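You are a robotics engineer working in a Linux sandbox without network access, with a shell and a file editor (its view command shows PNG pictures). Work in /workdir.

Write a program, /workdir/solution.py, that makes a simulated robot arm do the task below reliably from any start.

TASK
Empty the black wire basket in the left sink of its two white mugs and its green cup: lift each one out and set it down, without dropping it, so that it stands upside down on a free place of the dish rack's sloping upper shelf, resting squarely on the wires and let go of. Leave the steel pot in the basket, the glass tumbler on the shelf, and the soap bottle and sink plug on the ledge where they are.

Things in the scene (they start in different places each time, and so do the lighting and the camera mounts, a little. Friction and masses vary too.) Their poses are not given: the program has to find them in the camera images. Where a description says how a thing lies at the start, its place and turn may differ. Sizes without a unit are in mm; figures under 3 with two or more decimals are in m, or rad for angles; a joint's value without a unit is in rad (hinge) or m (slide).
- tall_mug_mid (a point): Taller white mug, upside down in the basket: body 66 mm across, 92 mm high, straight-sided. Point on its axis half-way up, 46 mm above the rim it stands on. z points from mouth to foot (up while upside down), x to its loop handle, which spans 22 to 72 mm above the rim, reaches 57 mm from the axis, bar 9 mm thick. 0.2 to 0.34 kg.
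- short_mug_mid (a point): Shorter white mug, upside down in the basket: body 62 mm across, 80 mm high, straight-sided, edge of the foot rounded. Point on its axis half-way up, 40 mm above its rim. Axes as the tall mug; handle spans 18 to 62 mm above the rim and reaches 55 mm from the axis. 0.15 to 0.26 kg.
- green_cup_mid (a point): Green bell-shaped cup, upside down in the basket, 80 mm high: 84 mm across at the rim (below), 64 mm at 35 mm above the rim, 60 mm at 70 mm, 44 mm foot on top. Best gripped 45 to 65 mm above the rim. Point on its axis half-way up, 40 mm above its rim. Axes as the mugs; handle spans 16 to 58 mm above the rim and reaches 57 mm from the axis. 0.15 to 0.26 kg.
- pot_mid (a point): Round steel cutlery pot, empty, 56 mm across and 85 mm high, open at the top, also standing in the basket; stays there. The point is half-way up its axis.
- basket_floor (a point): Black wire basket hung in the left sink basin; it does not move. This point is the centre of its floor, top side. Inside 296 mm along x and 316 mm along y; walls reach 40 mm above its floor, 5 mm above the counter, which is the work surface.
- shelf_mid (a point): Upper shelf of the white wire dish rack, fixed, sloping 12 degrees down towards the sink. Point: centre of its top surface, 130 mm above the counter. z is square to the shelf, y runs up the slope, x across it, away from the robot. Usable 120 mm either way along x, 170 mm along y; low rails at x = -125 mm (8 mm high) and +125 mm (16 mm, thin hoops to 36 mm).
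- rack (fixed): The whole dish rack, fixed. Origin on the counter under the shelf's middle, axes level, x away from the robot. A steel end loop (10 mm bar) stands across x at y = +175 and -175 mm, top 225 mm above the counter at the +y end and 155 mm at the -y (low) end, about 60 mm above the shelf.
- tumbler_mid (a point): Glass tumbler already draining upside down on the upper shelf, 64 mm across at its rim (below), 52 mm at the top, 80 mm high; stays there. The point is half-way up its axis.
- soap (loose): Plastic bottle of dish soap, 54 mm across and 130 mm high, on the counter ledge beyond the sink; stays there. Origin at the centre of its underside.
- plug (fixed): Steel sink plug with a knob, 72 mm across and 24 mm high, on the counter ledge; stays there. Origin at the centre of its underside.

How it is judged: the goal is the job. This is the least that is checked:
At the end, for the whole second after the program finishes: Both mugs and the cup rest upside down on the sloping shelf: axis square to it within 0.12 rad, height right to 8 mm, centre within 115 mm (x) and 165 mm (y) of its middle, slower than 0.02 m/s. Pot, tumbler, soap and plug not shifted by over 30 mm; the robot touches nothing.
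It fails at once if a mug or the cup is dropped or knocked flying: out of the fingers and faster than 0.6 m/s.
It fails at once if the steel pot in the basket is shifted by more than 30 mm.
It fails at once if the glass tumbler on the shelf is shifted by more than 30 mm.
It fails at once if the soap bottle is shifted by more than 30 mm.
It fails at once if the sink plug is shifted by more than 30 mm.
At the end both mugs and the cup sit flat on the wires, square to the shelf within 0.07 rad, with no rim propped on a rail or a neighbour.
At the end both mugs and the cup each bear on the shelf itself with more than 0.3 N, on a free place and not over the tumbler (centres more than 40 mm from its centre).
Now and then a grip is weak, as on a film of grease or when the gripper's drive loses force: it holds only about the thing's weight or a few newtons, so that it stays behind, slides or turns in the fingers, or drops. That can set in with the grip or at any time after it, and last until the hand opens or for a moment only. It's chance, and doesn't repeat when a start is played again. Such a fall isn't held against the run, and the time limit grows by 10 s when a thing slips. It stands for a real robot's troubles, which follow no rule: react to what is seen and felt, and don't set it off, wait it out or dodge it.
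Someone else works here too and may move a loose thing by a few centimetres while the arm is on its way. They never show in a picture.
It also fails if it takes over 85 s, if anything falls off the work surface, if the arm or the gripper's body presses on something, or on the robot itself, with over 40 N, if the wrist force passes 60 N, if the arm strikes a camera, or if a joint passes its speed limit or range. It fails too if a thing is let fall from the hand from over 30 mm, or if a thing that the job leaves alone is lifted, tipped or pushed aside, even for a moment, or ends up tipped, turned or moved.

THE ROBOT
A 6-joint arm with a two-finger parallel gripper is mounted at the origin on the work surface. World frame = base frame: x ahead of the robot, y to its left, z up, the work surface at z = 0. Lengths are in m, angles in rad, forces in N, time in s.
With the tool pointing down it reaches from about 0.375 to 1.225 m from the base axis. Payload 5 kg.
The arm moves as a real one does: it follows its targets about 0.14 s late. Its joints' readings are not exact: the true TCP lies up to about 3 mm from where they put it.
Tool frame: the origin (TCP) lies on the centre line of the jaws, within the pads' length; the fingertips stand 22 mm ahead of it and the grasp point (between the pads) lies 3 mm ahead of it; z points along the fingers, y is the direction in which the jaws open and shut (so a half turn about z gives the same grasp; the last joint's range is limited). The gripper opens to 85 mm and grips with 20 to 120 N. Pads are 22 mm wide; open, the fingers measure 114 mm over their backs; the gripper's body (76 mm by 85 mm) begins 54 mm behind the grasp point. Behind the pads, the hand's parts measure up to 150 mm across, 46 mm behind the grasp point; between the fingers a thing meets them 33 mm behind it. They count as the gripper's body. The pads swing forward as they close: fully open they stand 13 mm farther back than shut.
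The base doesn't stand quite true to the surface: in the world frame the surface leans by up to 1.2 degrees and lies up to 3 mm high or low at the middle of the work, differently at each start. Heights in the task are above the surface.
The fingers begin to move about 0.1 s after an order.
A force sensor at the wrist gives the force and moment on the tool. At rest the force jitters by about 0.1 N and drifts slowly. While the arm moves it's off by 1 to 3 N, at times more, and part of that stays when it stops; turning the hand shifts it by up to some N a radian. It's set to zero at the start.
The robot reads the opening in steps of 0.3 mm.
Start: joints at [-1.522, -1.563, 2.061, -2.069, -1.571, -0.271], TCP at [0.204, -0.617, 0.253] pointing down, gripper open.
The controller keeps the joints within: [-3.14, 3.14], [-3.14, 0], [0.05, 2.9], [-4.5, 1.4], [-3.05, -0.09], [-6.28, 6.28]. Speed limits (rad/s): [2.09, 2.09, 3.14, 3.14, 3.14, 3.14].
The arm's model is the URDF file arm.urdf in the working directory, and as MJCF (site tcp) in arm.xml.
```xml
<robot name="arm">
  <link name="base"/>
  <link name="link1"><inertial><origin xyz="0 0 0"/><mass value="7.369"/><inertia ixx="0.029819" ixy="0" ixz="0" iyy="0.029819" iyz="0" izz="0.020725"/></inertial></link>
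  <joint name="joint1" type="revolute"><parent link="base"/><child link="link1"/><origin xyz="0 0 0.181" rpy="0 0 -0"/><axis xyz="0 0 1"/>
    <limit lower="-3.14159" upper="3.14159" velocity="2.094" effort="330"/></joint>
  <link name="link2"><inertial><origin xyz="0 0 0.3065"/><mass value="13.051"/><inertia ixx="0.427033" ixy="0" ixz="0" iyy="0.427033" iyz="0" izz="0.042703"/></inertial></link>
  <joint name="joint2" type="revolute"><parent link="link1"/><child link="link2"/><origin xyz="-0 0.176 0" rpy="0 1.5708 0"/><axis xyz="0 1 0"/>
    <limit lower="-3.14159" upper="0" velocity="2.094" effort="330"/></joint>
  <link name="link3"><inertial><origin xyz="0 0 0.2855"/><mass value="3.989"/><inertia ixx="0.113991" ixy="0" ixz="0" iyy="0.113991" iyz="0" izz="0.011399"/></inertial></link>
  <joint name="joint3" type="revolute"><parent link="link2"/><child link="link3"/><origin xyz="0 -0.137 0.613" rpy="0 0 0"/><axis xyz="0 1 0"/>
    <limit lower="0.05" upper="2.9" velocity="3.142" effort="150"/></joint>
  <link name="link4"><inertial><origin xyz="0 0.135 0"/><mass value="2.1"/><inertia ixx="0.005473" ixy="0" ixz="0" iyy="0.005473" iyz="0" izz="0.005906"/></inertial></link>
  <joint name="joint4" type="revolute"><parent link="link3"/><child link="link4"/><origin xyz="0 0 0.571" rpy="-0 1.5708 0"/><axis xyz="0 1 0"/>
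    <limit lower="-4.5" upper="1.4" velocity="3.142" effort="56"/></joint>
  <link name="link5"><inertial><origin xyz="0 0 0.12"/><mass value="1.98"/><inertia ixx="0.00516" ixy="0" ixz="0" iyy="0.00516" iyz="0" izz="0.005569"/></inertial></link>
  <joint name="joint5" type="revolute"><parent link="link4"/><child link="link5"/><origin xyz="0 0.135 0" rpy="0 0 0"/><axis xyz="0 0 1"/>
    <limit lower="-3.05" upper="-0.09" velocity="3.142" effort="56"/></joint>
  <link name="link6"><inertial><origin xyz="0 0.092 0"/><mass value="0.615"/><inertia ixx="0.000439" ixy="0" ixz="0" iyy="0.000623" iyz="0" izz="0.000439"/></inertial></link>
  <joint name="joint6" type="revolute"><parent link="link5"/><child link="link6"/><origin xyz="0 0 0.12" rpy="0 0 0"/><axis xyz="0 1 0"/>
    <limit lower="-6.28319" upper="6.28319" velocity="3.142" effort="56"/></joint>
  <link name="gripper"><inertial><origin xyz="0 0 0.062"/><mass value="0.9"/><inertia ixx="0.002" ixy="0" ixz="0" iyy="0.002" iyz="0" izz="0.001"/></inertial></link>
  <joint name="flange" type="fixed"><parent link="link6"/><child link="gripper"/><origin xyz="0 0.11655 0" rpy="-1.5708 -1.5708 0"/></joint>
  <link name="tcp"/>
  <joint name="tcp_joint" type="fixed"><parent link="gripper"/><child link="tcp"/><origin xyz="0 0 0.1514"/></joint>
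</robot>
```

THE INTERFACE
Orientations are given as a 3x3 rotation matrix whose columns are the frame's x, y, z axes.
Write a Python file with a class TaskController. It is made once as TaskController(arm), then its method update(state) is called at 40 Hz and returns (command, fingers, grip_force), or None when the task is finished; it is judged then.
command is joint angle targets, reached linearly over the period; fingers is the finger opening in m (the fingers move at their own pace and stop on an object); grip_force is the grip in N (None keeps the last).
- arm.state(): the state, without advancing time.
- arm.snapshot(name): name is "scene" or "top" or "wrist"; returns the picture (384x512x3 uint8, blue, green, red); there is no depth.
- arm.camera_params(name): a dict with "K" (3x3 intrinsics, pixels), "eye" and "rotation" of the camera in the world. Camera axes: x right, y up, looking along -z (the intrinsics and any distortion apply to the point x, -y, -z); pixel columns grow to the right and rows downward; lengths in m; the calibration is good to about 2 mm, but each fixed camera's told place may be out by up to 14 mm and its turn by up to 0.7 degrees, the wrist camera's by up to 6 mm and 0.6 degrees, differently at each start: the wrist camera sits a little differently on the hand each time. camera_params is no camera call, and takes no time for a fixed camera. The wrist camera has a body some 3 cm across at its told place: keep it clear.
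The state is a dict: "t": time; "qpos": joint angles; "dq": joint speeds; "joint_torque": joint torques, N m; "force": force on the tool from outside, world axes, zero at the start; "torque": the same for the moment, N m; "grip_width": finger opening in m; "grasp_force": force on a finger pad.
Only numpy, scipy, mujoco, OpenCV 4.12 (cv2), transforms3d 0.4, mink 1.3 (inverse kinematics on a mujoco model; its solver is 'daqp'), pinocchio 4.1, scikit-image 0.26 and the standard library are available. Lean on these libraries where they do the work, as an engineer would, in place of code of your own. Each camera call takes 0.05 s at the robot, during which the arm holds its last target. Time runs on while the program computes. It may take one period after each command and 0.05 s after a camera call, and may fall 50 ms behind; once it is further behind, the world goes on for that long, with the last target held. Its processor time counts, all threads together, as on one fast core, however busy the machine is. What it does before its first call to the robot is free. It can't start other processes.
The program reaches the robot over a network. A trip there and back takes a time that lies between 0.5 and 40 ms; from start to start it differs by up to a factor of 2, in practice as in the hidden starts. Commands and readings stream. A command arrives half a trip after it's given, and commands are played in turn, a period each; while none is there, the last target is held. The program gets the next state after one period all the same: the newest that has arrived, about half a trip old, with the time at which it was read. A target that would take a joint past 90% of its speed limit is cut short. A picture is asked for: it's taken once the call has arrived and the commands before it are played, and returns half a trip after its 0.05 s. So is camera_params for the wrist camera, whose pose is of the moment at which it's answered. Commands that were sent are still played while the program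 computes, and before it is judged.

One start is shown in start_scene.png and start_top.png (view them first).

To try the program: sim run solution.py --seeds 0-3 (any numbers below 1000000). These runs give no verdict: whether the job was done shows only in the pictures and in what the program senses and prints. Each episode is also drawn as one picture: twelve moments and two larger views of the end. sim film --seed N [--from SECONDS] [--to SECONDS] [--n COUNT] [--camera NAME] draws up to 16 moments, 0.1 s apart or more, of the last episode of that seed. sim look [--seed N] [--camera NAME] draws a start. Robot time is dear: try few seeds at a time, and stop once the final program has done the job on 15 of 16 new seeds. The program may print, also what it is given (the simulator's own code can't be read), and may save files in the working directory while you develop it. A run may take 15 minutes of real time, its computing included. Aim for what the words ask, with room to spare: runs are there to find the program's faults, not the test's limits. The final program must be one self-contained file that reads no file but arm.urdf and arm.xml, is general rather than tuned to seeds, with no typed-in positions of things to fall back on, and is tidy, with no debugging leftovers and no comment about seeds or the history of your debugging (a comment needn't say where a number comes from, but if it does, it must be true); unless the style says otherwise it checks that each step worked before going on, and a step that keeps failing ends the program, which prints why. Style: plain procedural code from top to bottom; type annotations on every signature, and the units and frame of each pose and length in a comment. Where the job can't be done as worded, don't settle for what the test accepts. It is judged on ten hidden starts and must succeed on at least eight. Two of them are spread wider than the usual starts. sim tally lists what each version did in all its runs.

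```bash
cd /workdir; ls -la; cat arm.xml; sim --help; nproc
```

View /workdir/start_scene.png

View /workdir/start_top.png

```text
total 532
drwxr-xr-x  3 agent agent   4096 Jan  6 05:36 .
drwxr-xr-x 23 root  root    4096 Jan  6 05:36 ..
-rw-r--r--  1 agent agent   2861 Jan  1  1970 arm.urdf
-rw-r--r--  1 agent agent   1916 Jan  1  1970 arm.xml
drwxr-xr-x  2 agent agent   4096 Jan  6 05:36 pics
-rw-r--r--  1 agent agent 285670 Jan  1  1970 start_scene.png
-rw-r--r--  1 agent agent 235514 Jan  1  1970 start_top.png
<mujoco model="arm">
  <compiler angle="radian" eulerseq="XYZ"/>
  <worldbody>
    <body name="link1" pos="0 0 0.181" euler="0 0 -0">
      <joint name="joint1" axis="0 0 1" range="-3.14159 3.14159" armature="7.38"/>
      <inertial pos="0 0 0" mass="7.369" fullinertia="0.029819 0.029819 0.020725 0 0 0"/>
      <body name="link2" pos="-0 0.176 0" euler="0 1.5708 0">
        <joint name="joint2" axis="0 1 0" range="-3.14159 0" armature="7.38"/>
        <inertial pos="0 0 0.3065" mass="13.051" fullinertia="0.427033 0.427033 0.042703 0 0 0"/>
        <body name="link3" pos="0 -0.137 0.613" euler="0 0 0">
          <joint name="joint3" axis="0 1 0" range="0.05 2.9" armature="2.77"/>
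          <inertial pos="0 0 0.2855" mass="3.989" fullinertia="0.113991 0.113991 0.011399 0 0 0"/>
          <body name="link4" pos="0 0 0.571" euler="-0 1.5708 0">
            <joint name="joint4" axis="0 1 0" range="-4.5 1.4" armature="0.847"/>
            <inertial pos="0 0.135 0" mass="2.1" fullinertia="0.005473 0.005473 0.005906 0 0 0"/>
            <body name="link5" pos="0 0.135 0" euler="0 0 0">
              <joint name="joint5" axis="0 0 1" range="-3.05 -0.09" armature="0.839"/>
              <inertial pos="0 0 0.12" mass="1.98" fullinertia="0.00516 0.00516 0.005569 0 0 0"/>
              <body name="link6" pos="0 0 0.12" euler="0 0 0">
                <joint name="joint6" axis="0 1 0" range="-6.28319 6.28319" armature="0.833"/>
                <inertial pos="0 0.092 0" mass="0.615" fullinertia="0.000439 0.000623 0.000439 0 0 0"/>
                <body name="gripper" pos="0 0.11655 0" euler="-1.5708 -1.5708 0">
                  <inertial pos="0 0 0.062" mass="0.9" diaginertia="0.002 0.002 0.001"/>
                  <site name="tcp" pos="0 0 0.1514"/>
                </body>
              </body>
            </body>
          </body>
        </body>
      </body>
    </body>
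  </worldbody>
</mujoco>usage: sim [-h] {run,look,film,tally} ...

positional arguments:
  {run,look,film,tally}

options:
  -h, --help            show this help message and exit
4
```

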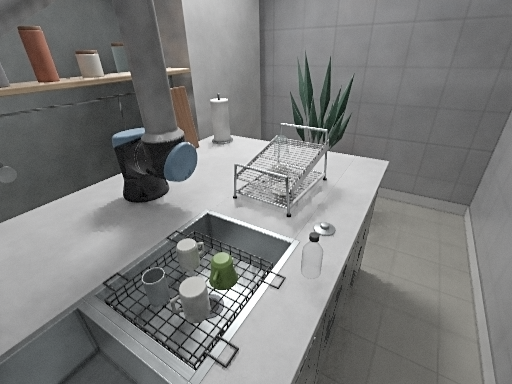

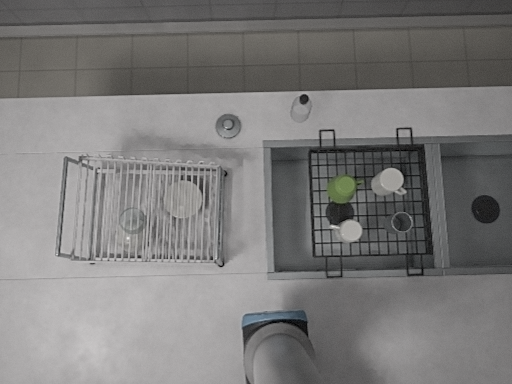

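```bash
cd /workdir; sim run --help; sim look --help; sim film --help; sim tally; ls pics; python -c "import mujoco;print(mujoco.__version__)"; for s in 1 2 3; do sim look --seed $s; done; sim look --seed 1 --camera wrist; ls pics
```

```text
usage: sim run [-h] [--seeds SEEDS] [--film] program

positional arguments:
  program

options:
  -h, --help     show this help message and exit
  --seeds SEEDS
  --film
usage: sim look [-h] [--seed SEED] [--camera CAMERA]

options:
  -h, --help       show this help message and exit
  --seed SEED
  --camera CAMERA
usage: sim film [-h] [--seed SEED] [--from START] [--to STOP] [--n N]
                [--camera CAMERA]

options:
  -h, --help       show this help message and exit
  --seed SEED
  --from START
  --to STOP
  --n N
  --camera CAMERA
no runs yet
3.10.0
picture: /workdir/pics/look_1.png
picture: /workdir/pics/look_2.png
picture: /workdir/pics/look_3.png
picture: /workdir/pics/look_4.png
look_1.png
look_2.png
look_3.png
look_4.png
```

View /workdir/pics/look_1.png

View /workdir/pics/look_2.png

View /workdir/pics/look_4.png

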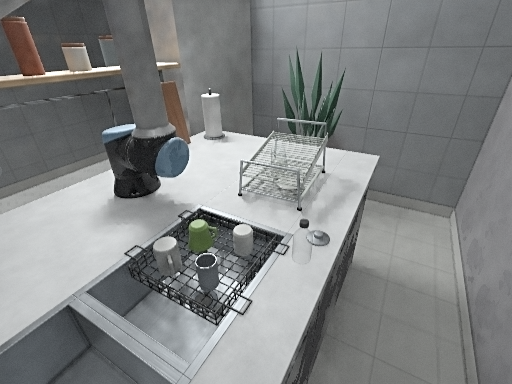

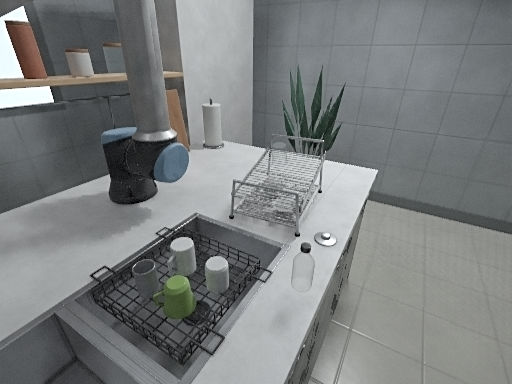

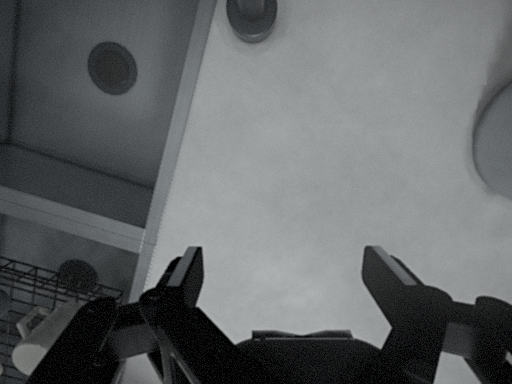

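```bash
cd /workdir; mkdir -p d; cat > probe0.py <<'E'
import numpy as np, cv2, pickle, time, os
class TaskController:
    def __init__(s, arm):
        s.arm=arm
    def update(s, st):
        a=s.arm
        out={'st':st}
        for n in ['scene','top','wrist']:
            out[n]=(a.snapshot(n),a.camera_params(n))
            print(n,out[n][1])
        print(st)
        k=len([f for f in os.listdir('/workdir/d') if f.startswith('p0')])
        pickle.dump(out,open(f'/workdir/d/p0_{k}_{os.getpid()}.pkl','wb'))
        return None
E
sim run probe0.py --seeds 0-1; ls d
```

```text
seed 0: ran (1.55 s)
  peaks (forces smoothed over 0.04 s; joint_speed as a share of its limit): {'wrist_N': 0.02, 'joint_speed': 0.0}
  printed:
    scene {'K': array([[263.48614732,   0.        , 254.49478374],
           [  0.        , 263.48614732, 192.72878718],
           [  0.        ,   0.        ,   1.        ]]), 'eye': array([ 0.96715546, -0.64409349,  0.53159231]), 'rotation': array([[ 0.84767011, -0.24729604,  0.46936132],
           [ 0.53044248,  0.3795905 , -0.75798537],
           [ 0.00928169,  0.89149073,  0.45294385]])}
    top {'K': array([[453.1109295 ,   0.        , 254.96081799],
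           [  0.        , 453.1109295 , 189.74064565],
           [  0.        ,   0.        ,   1.        ]]), 'eye': array([0.38926335, 0.03436007, 1.26406481]), 'rotation': array([[ 0.00529222,  0.98983175, -0.14214463],
           [-0.9999191 ,  0.00359392, -0.0122018 ],
           [-0.01156688,  0.1421977 ,  0.98977069]])}
    wrist {'K': array([[268.05890081,   0.        , 258.15850012],
           [  0.        , 268.05890081, 195.67514344],
           [  0.        ,   0.        ,   1.        ]]), 'eye': array([ 0.24250525, -0.68043669,  0.37379641]), 'rotation': array([[-9.49556130e-01,  3.00634330e-01,  8.92309152e-02],
           [-3.13595878e-01, -9.11104227e-01, -2.67482172e-01],
           [ 8.84340407e-04, -2.81971783e-01,  9.59422290e-01]])}
    {'t': 0.0, 'qpos': array([-1.52200294, -1.56330135,  2.06120529, -2.06879902, -1.5708008 ,
           -0.27100734]), 'dq': array([ 6.97941884e-04, -3.10875594e-04, -8.34228803e-04, -5.45242578e-04,
           -7.03206744e-04, -2.65720416e-05]), 'joint_torque': array([-3.60613561e-01, -4.15846772e+01, -4.16722053e+01, -4.13784501e+00,
           -1.04235491e-02,  1.60556128e-03]), 'force': array([0., 0., 0.]), 'torque': array([-4.41592719e-05, -6.21335064e-04,  3.75852042e-04]), 'grasp_force': 0.0, 'grip_width': 0.08544900000000001}
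seed 1: ran (1.55 s)
  peaks (forces smoothed over 0.04 s; joint_speed as a share of its limit): {'wrist_N': 0.03, 'joint_speed': 0.0}
  printed:
    scene {'K': array([[263.48614732,   0.        , 254.49478374],
           [  0.        , 263.48614732, 192.72878718],
           [  0.        ,   0.        ,   1.        ]]), 'eye': array([ 0.96329872, -0.6144699 ,  0.52342517]), 'rotation': array([[ 0.8647699 , -0.22209878,  0.45038334],
           [ 0.5013008 ,  0.434505  , -0.7482666 ],
           [-0.02950471,  0.87285596,  0.48708515]])}
    top {'K': array([[453.1109295 ,   0.        , 254.96081799],
           [  0.        , 453.1109295 , 189.74064565],
           [  0.        ,   0.        ,   1.        ]]), 'eye': array([0.3987889 , 0.07348293, 1.23955278]), 'rotation': array([[ 0.01488698,  0.9912162 , -0.13141088],
           [-0.99964909,  0.01763424,  0.01976693],
           [ 0.02191063,  0.13107049,  0.99113089]])}
    wrist {'K': array([[268.05890081,   0.        , 258.15850012],
           [  0.        , 268.05890081, 195.67514344],
           [  0.        ,   0.        ,   1.        ]]), 'eye': array([ 0.24250619, -0.68043632,  0.37379282]), 'rotation': array([[-9.49556085e-01,  3.00634463e-01,  8.92309427e-02],
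           [-3.13596013e-01, -9.11104167e-01, -2.67482220e-01],
           [ 8.84310211e-04, -2.81971837e-01,  9.59422275e-01]])}
    {'t': 0.0, 'qpos': array([-1.52199937, -1.56329821,  2.06120052, -2.06880245, -1.57079981,
           -0.27099823]), 'dq': array([-0.00013652,  0.00020487, -0.00107098, -0.00025857,  0.00061254,
            0.0006771 ]), 'joint_torque': array([ 7.37294540e-01, -4.24386192e+01, -4.14104981e+01, -4.11345585e+00,
            2.86370153e-02,  3.94355493e-03]), 'force': array([0., 0., 0.]), 'torque': array([0.00720163, 0.00480081, 0.00271365]), 'grasp_force': 0.0, 'grip_width': 0.08544900000000001}
2 run
p0_0_1142.pkl
p0_1_1141.pkl
```

```bash
cd /workdir; cat > v0.py <<'E'
import pickle,glob,cv2,numpy as np,mujoco
np.set_printoptions(precision=4,suppress=True)
m=mujoco.MjModel.from_xml_path('arm.xml');d=mujoco.MjData(m)
ims=[]
for f in sorted(glob.glob('d/p0*')):
    o=pickle.load(open(f,'rb'))
    d.qpos[:]=o['st']['qpos'];mujoco.mj_kinematics(m,d)
    R=d.site_xmat[0].reshape(3,3);p=d.site_xpos[0]
    c=o['wrist'][1];print(R,p,R.T@(c['eye']-p),R.T@c['rotation'])
    ims.append(cv2.resize(o['top'][0][80:300,30:480],None,fx=3,fy=3,interpolation=cv2.INTER_CUBIC))
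    w=o['wrist'][0].astype(int);print(np.abs(w[...,0]-w[...,1]).mean(), w.mean((0,1)))
    c=o['top'][1]
    def bp(u,v,z):
        r=c['rotation']@(np.linalg.inv(c['K'])@[u,v,1]*[1,-1,-1]);return c['eye']+r*(z-c['eye'][2])/r[2]
    print(bp(370,200,0),bp(145,212,.13),bp(264,145,0),bp(266,272,0))
cv2.imwrite('v.png',np.vstack(ims))
E
python v0.py
```

View /workdir/v.png

```text
[[ 0.3144 -0.9493 -0.    ]
 [-0.9493 -0.3144 -0.0001]
 [ 0.0001  0.     -1.    ]] [ 0.2043 -0.6171  0.2533] [ 0.0722 -0.0163 -0.1204] [[-0.0008  0.9594  0.2821]
 [ 1.      0.001  -0.0006]
 [-0.0009  0.2821 -0.9594]]
1.1927744547526042 [104.4174 103.253  100.5164]
[ 0.5402 -0.27    0.    ] [0.4863 0.3191 0.13  ] [0.6898 0.0253 0.    ] [0.3399 0.0157 0.    ]
[[ 0.3144 -0.9493 -0.    ]
 [-0.9493 -0.3144 -0.0001]
 [ 0.0001  0.     -1.    ]] [ 0.2043 -0.6171  0.2533] [ 0.0722 -0.0163 -0.1204] [[-0.0008  0.9594  0.2821]
 [ 1.      0.001  -0.0006]
 [-0.0009  0.2821 -0.9594]]
3.138885498046875 [112.1882 113.4318 111.5381]
[ 0.5429 -0.2725  0.    ] [0.4945 0.3249 0.13  ] [0.7001 0.0248 0.    ] [0.3427 0.0184 0.    ]
```

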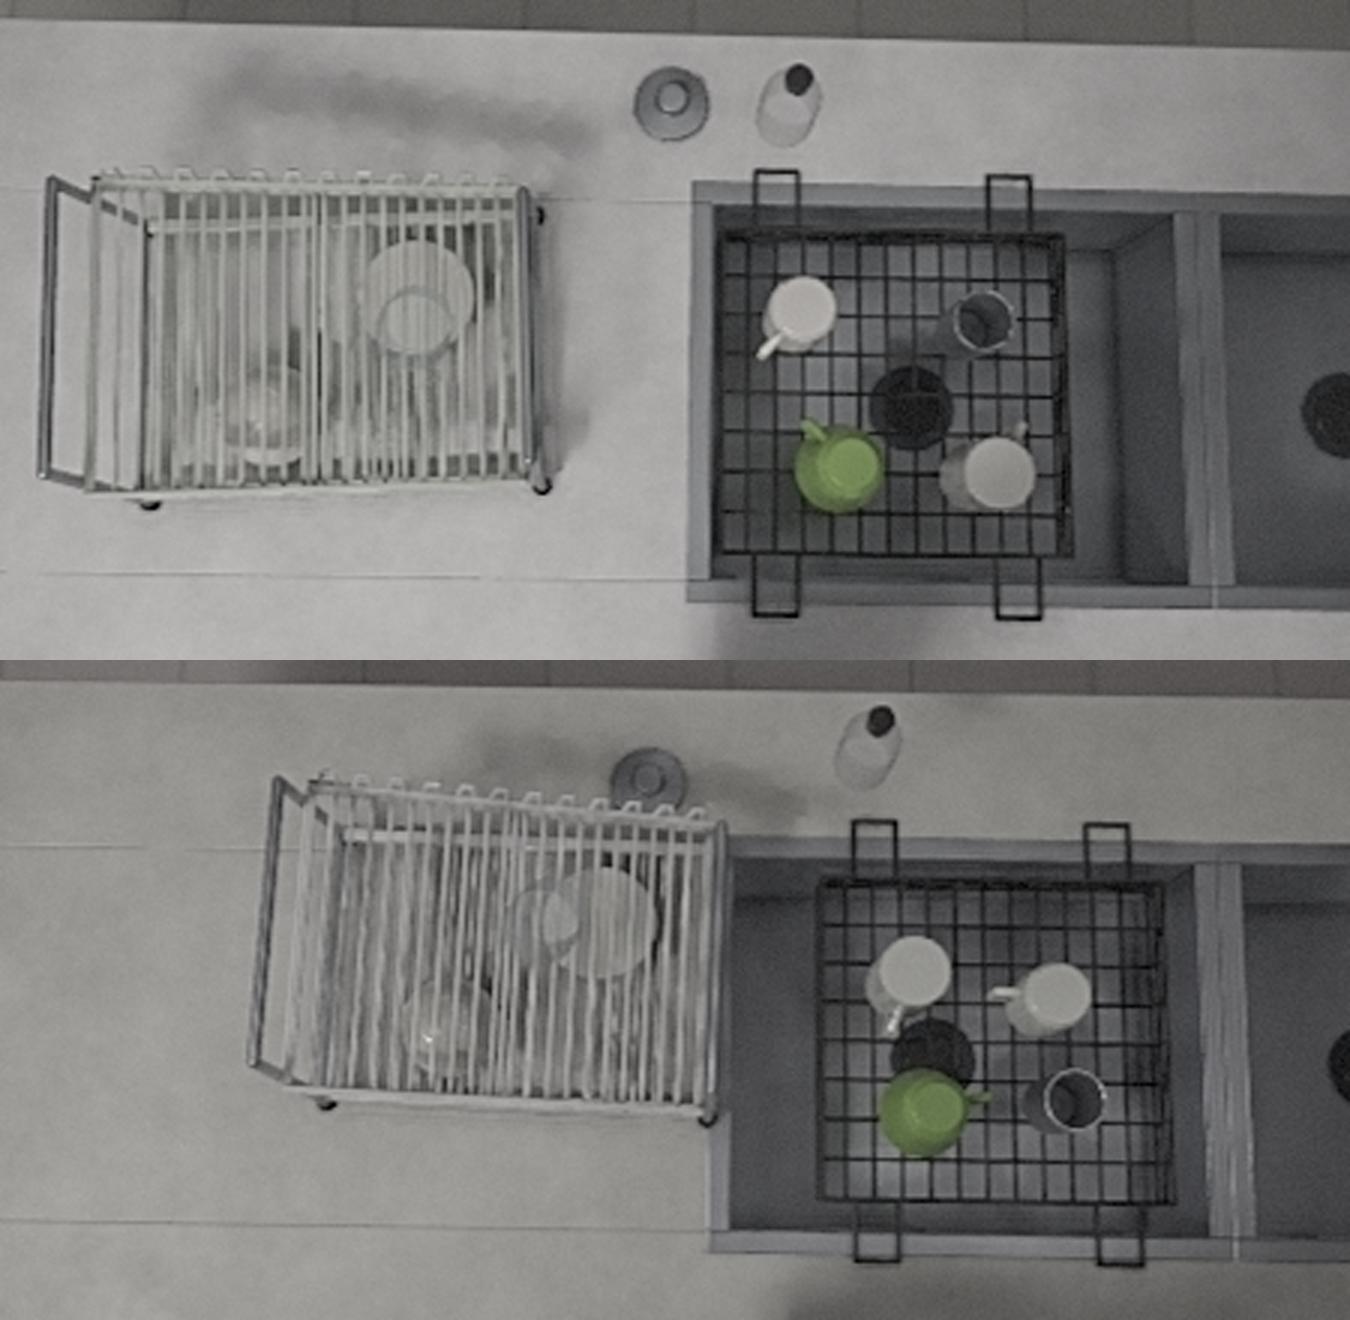

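```bash
cd /workdir; cat > probe1.py <<'E'
import numpy as np, cv2, pickle, time, os, mujoco, mink
from scipy.spatial.transform import Rotation as Rot
m=mujoco.MjModel.from_xml_path('arm.xml')
cfg=mink.Configuration(m); task=mink.FrameTask('tcp','site',1.0,0.5)
def ik(q,p,R):
    cfg.update(q); task.set_target(mink.SE3.from_rotation_and_translation(mink.SO3.from_matrix(R),p))
    for i in range(30):
        v=mink.solve_ik(cfg,[task],1.0,'daqp',1e-6,limits=[]); v*=min(1,0.3/max(1e-9,np.abs(v).max())); cfg.integrate_inplace(v,1.0)
        if np.abs(v).max()<1e-6:break
    return cfg.q.copy()
def tool(yaw,tilt=0):
    return Rot.from_euler('z',yaw).as_matrix()@np.diag([1.,-1,-1])@Rot.from_euler('y',tilt).as_matrix()
CAM=np.array([0.072,-0.016,-0.12])
def job(a,st):
    out={'views':[]}
    for n in ['scene','top']: out[n]=(a.snapshot(n),a.camera_params(n))
    q=st['qpos'].copy()
    pi=np.pi
    V=[((0.52,-0.30,0.40),-pi/2,0),((0.55,-0.21,0.38),0,0),((0.52,-0.14,0.38),pi/2,0),
       ((0.50,0.0,0.45),pi/2,0.6),((0.50,0.29,0.52),pi/2,0),((0.53,0.27,0.52),0,0),((0.28,0.27,0.42),0,0.7),((0.50,0.22,0.48),-pi/2,0)]
    for e,yaw,t in V:
        R=tool(yaw,t); q1=ik(q,np.array(e)-R@CAM,R)
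        n=int(40*max(0.7,np.abs(q1-q).max()/1.2))
        for i in range(1,n+1):
            s=i/n; s=s*s*(3-2*s); st=yield (q+(q1-q)*s,0.085,None)
        q=q1
        for i in range(14): st=yield (q,0.085,None)
        im=a.snapshot('wrist');c=a.camera_params('wrist')
        out['views'].append((im,c,a.state()))
    pickle.dump(out,open(f'/workdir/d/p1_{int(time.time()*1000)%100000000}.pkl','wb'))
    print(out['top'][1]['eye'])
class TaskController:
    def __init__(s, arm): s.arm=arm; s.g=None
    def update(s, st):
        try:
            if s.g is None: s.g=job(s.arm,st); return next(s.g)
            return s.g.send(st)
        except StopIteration: return None
E
sim run probe1.py --seeds 0-2; ls d
cat > v1.py <<'E'
import pickle,glob,cv2,numpy as np,sys
o=pickle.load(open(sorted(glob.glob('d/p1*'))[int(sys.argv[1])],'rb'))
I=[v[0] for v in o['views']]+[o['scene'][0]]
cv2.imwrite('v.png',np.vstack([np.hstack(I[i:i+3]) for i in (0,3,6)]))
E
python v1.py 0
```

View /workdir/v.png

```text
seed 0: ran (13.24 s)
  peaks (forces smoothed over 0.04 s; joint_speed as a share of its limit): {'wrist_N': 3.89, 'joint_speed': 0.67}
  printed:
    [0.38926335 0.03436007 1.26406481]
seed 1: ran (13.29 s)
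  peaks (forces smoothed over 0.04 s; joint_speed as a share of its limit): {'wrist_N': 3.88, 'joint_speed': 0.67}
  printed:
    [0.3987889  0.07348293 1.23955278]
seed 2: ran (13.32 s)
  peaks (forces smoothed over 0.04 s; joint_speed as a share of its limit): {'wrist_N': 3.88, 'joint_speed': 0.67}
  printed:
    [0.3787218  0.0223454  1.24567957]
seed 0 drawn, picture: /workdir/pics/film_5_0.png
seed 1 drawn, picture: /workdir/pics/film_5_1.png
seed 2 drawn, picture: /workdir/pics/film_5_2.png
3 run
p0_0_1142.pkl
p0_1_1141.pkl
p1_13925475.pkl
p1_13926913.pkl
p1_13928363.pkl
```

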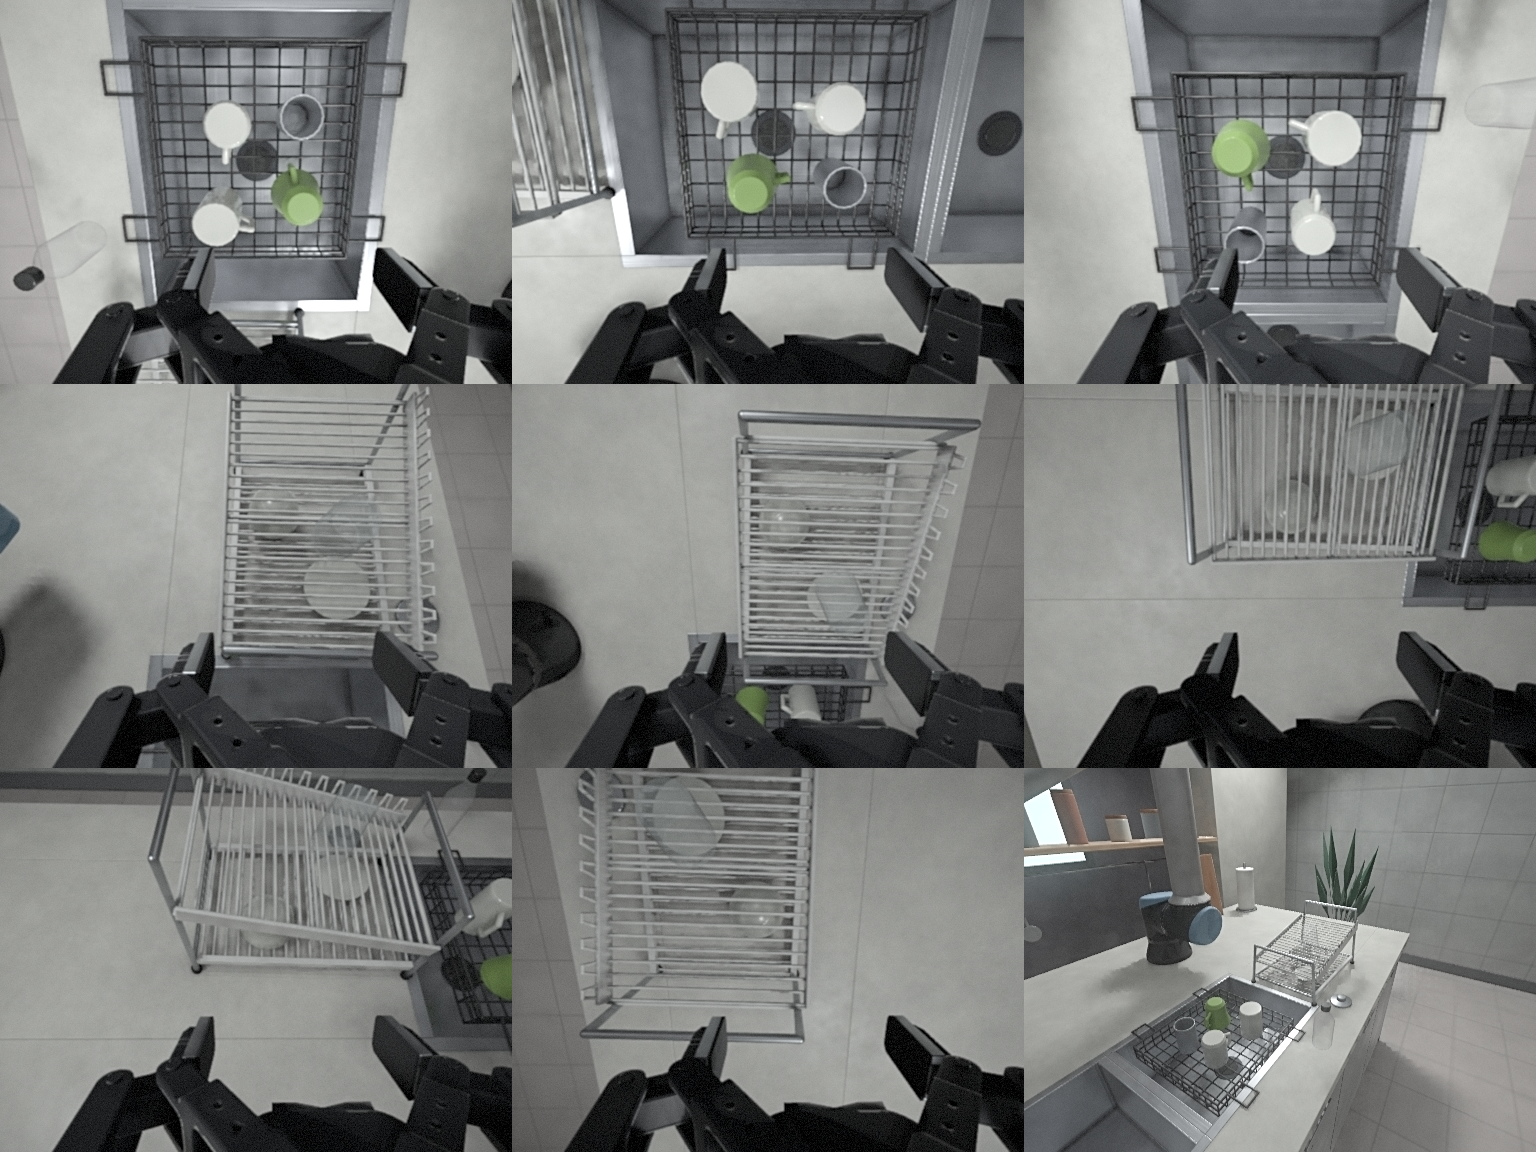

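```bash
cd /workdir; python v1.py 1; cp v.png v_a.png; cat > v2.py <<'E'
import pickle,glob,cv2,numpy as np,sys
rows=[]
for f in sorted(glob.glob('d/p1*')):
    o=pickle.load(open(f,'rb'))
    r=[]
    for k in (3,4,6):
        im=o['views'][k][0][0:280,130:480].astype(float)
        im=np.clip((im-im.mean())*2.5+128,0,255).astype(np.uint8)
        r.append(cv2.resize(im,None,fx=1.7,fy=1.7,interpolation=cv2.INTER_CUBIC))
    rows.append(np.hstack(r))
cv2.imwrite('v.png',np.vstack(rows))
E
python v2.py
```

View /workdir/v_a.png

View /workdir/v.png

View /workdir/pics/film_5_0.png

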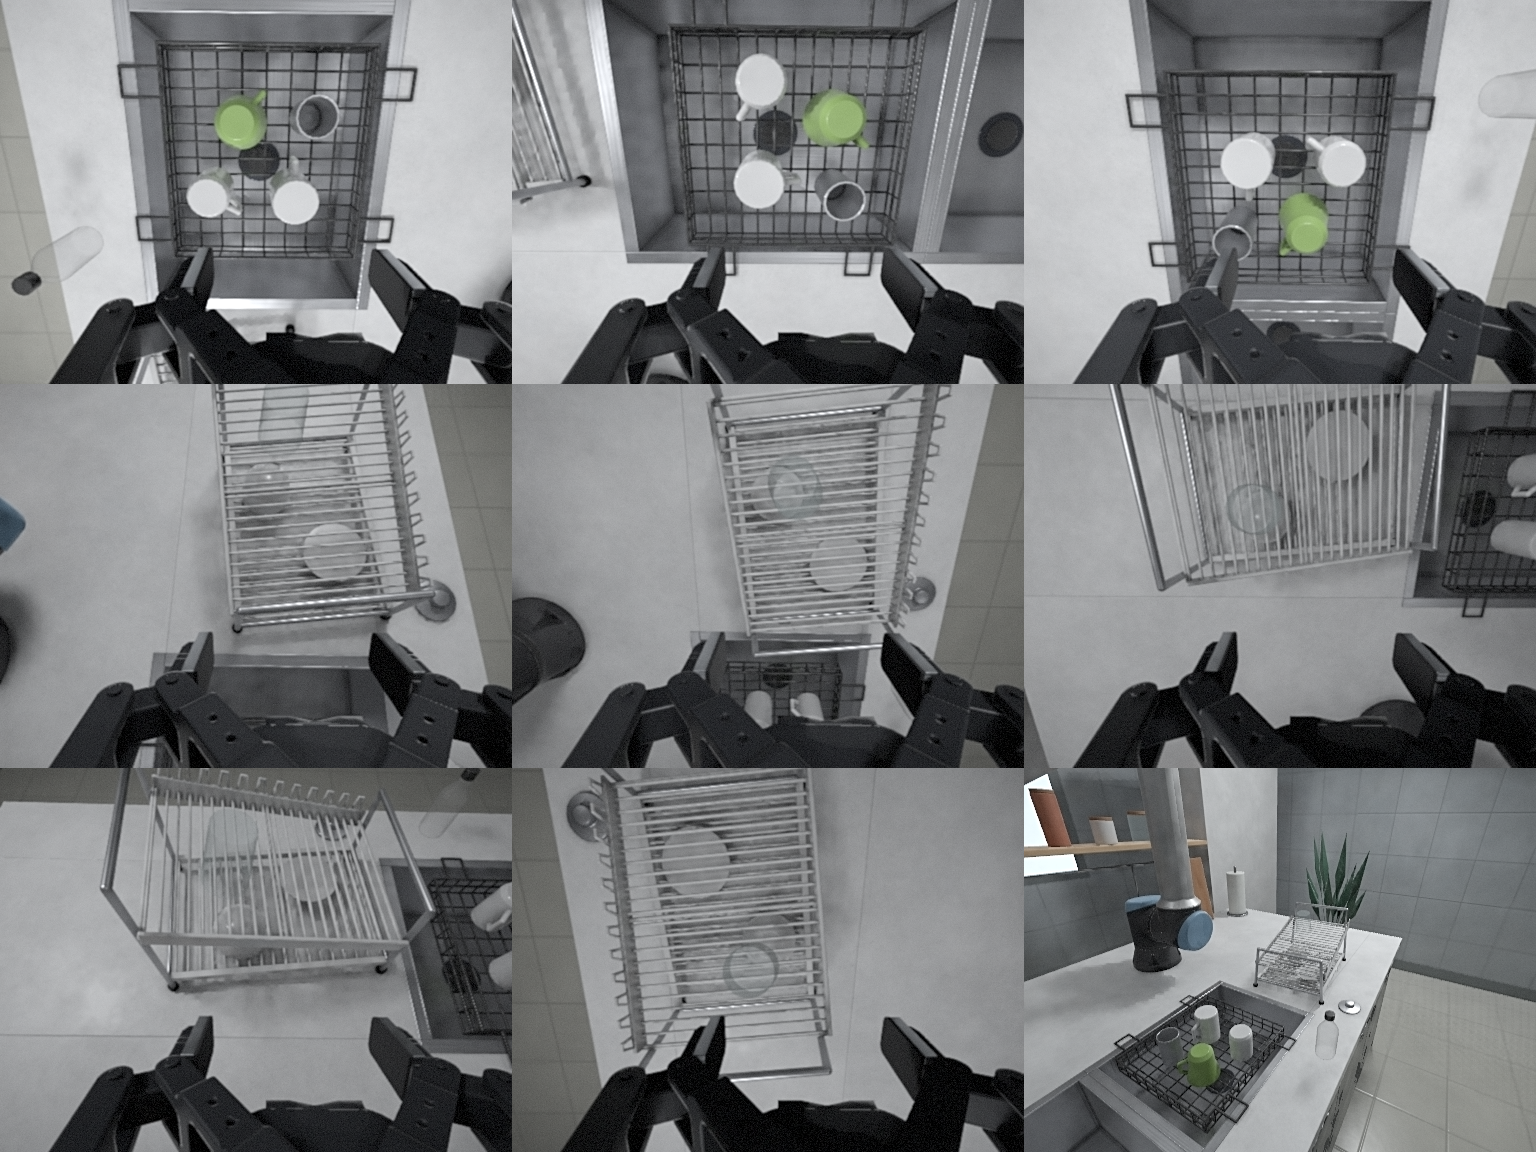

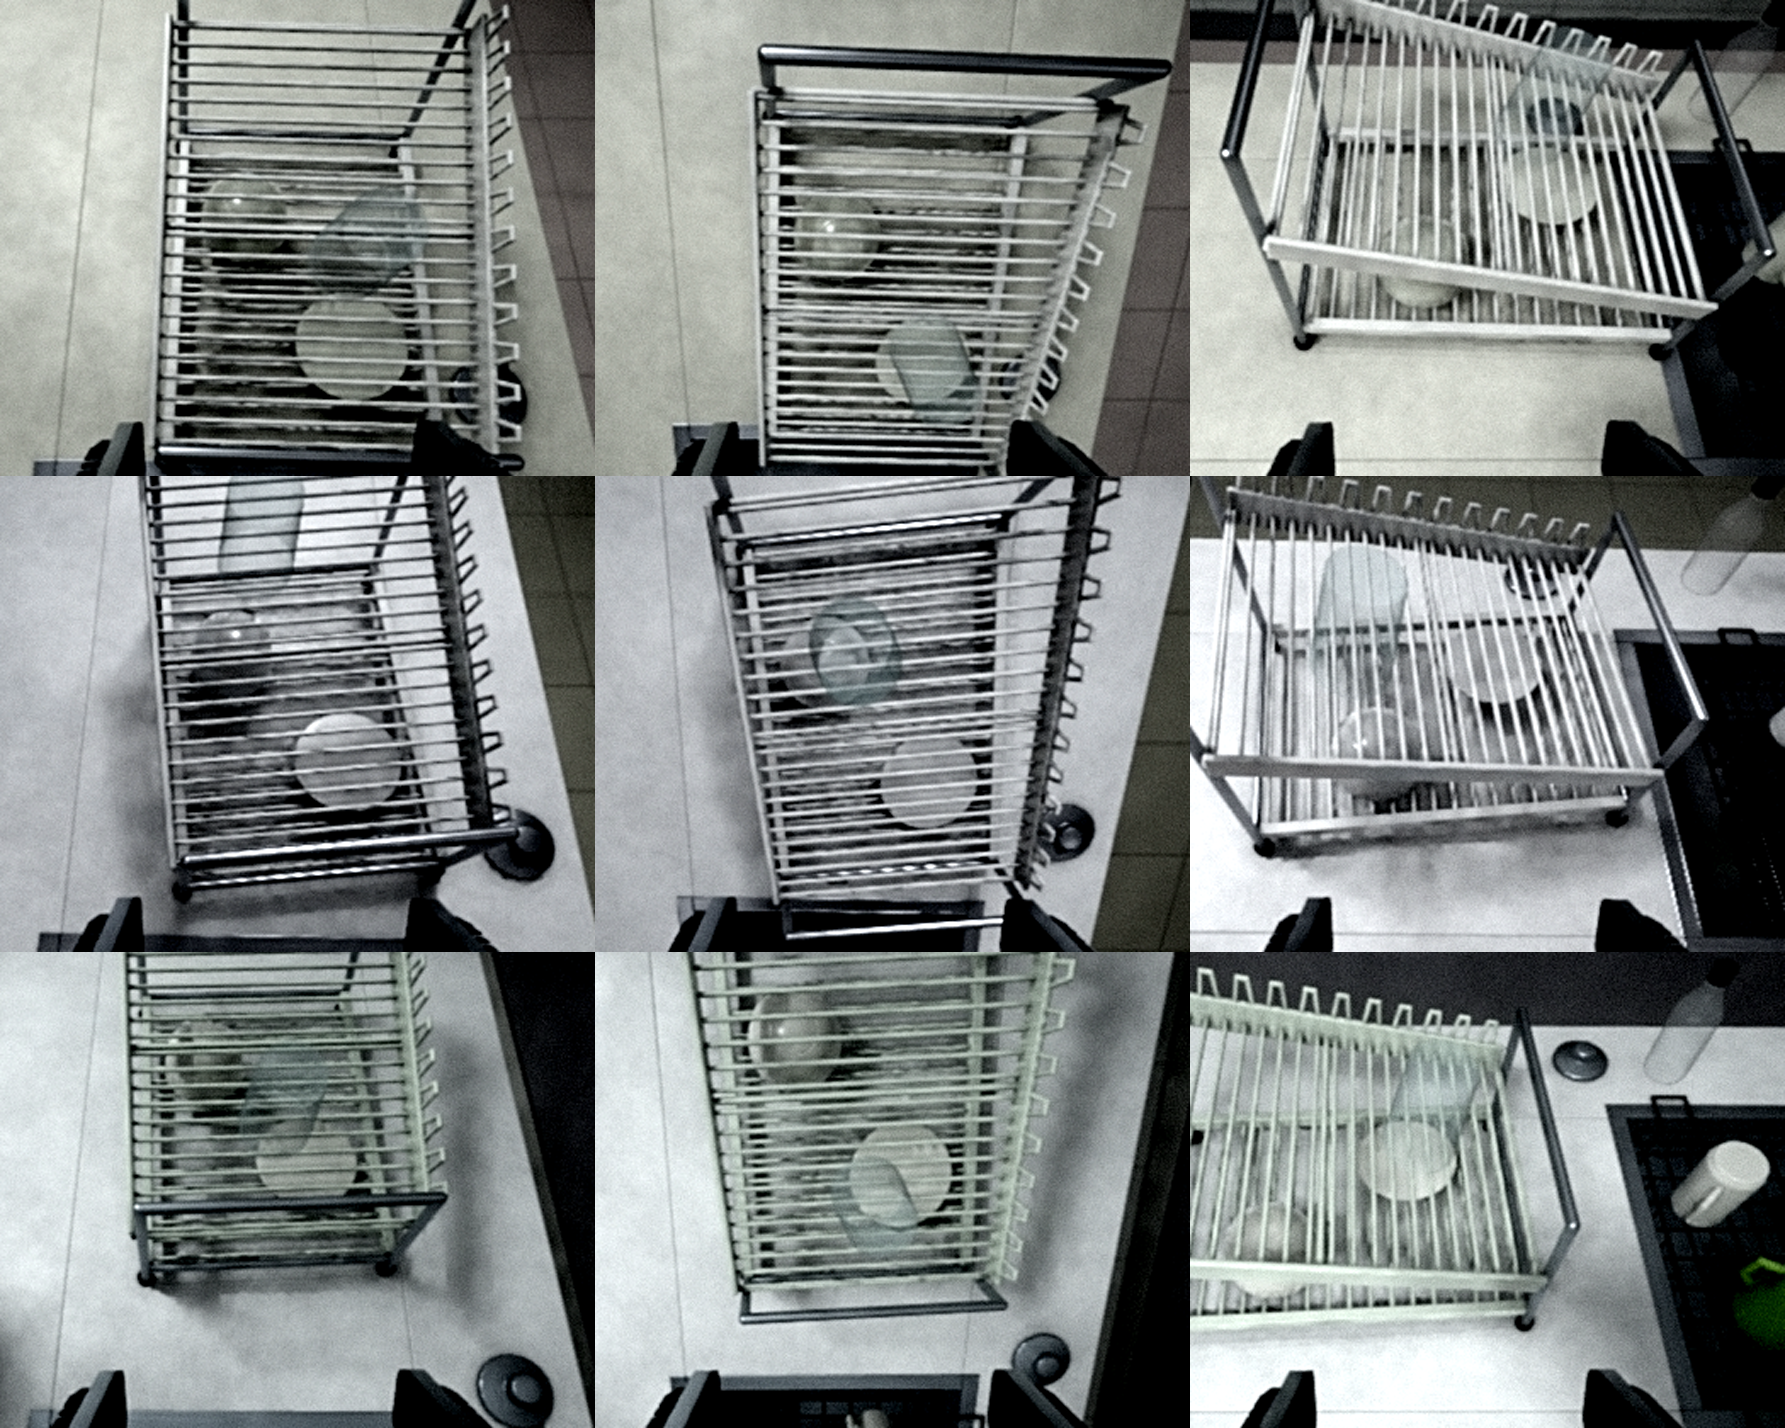

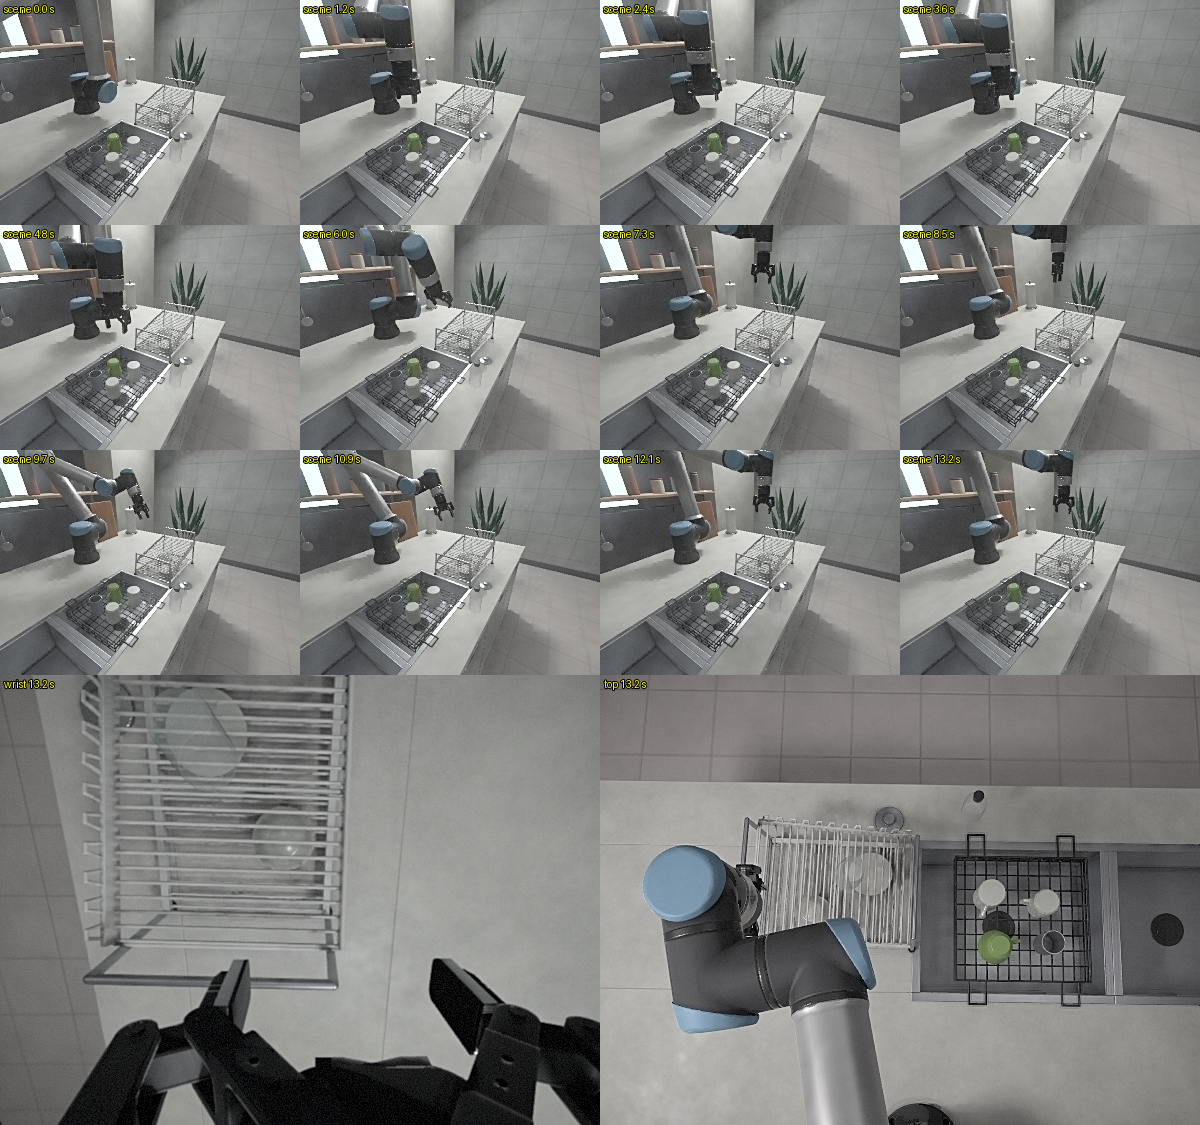

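```bash
cd /workdir; cat > v2.py <<'E'
import pickle,glob,cv2,numpy as np,sys
rows=[]
for f in sorted(glob.glob('d/p1*')):
    o=pickle.load(open(f,'rb'))
    r=[]
    for im in [o['views'][k][0][0:300,100:480] for k in (3,4,5,7)]+[o['top'][0][50:350,:380]]:
        im=cv2.GaussianBlur(im.astype(np.float32),(0,0),2.5)
        L=np.log(im+8); L-=L.mean(2,keepdims=True); L-=np.median(L,(0,1))
        r.append(np.clip(L*2500+128,0,255).astype(np.uint8))
    rows.append(np.hstack(r))
cv2.imwrite('v.png',np.vstack(rows))
E
python v2.py
```

View /workdir/v.png

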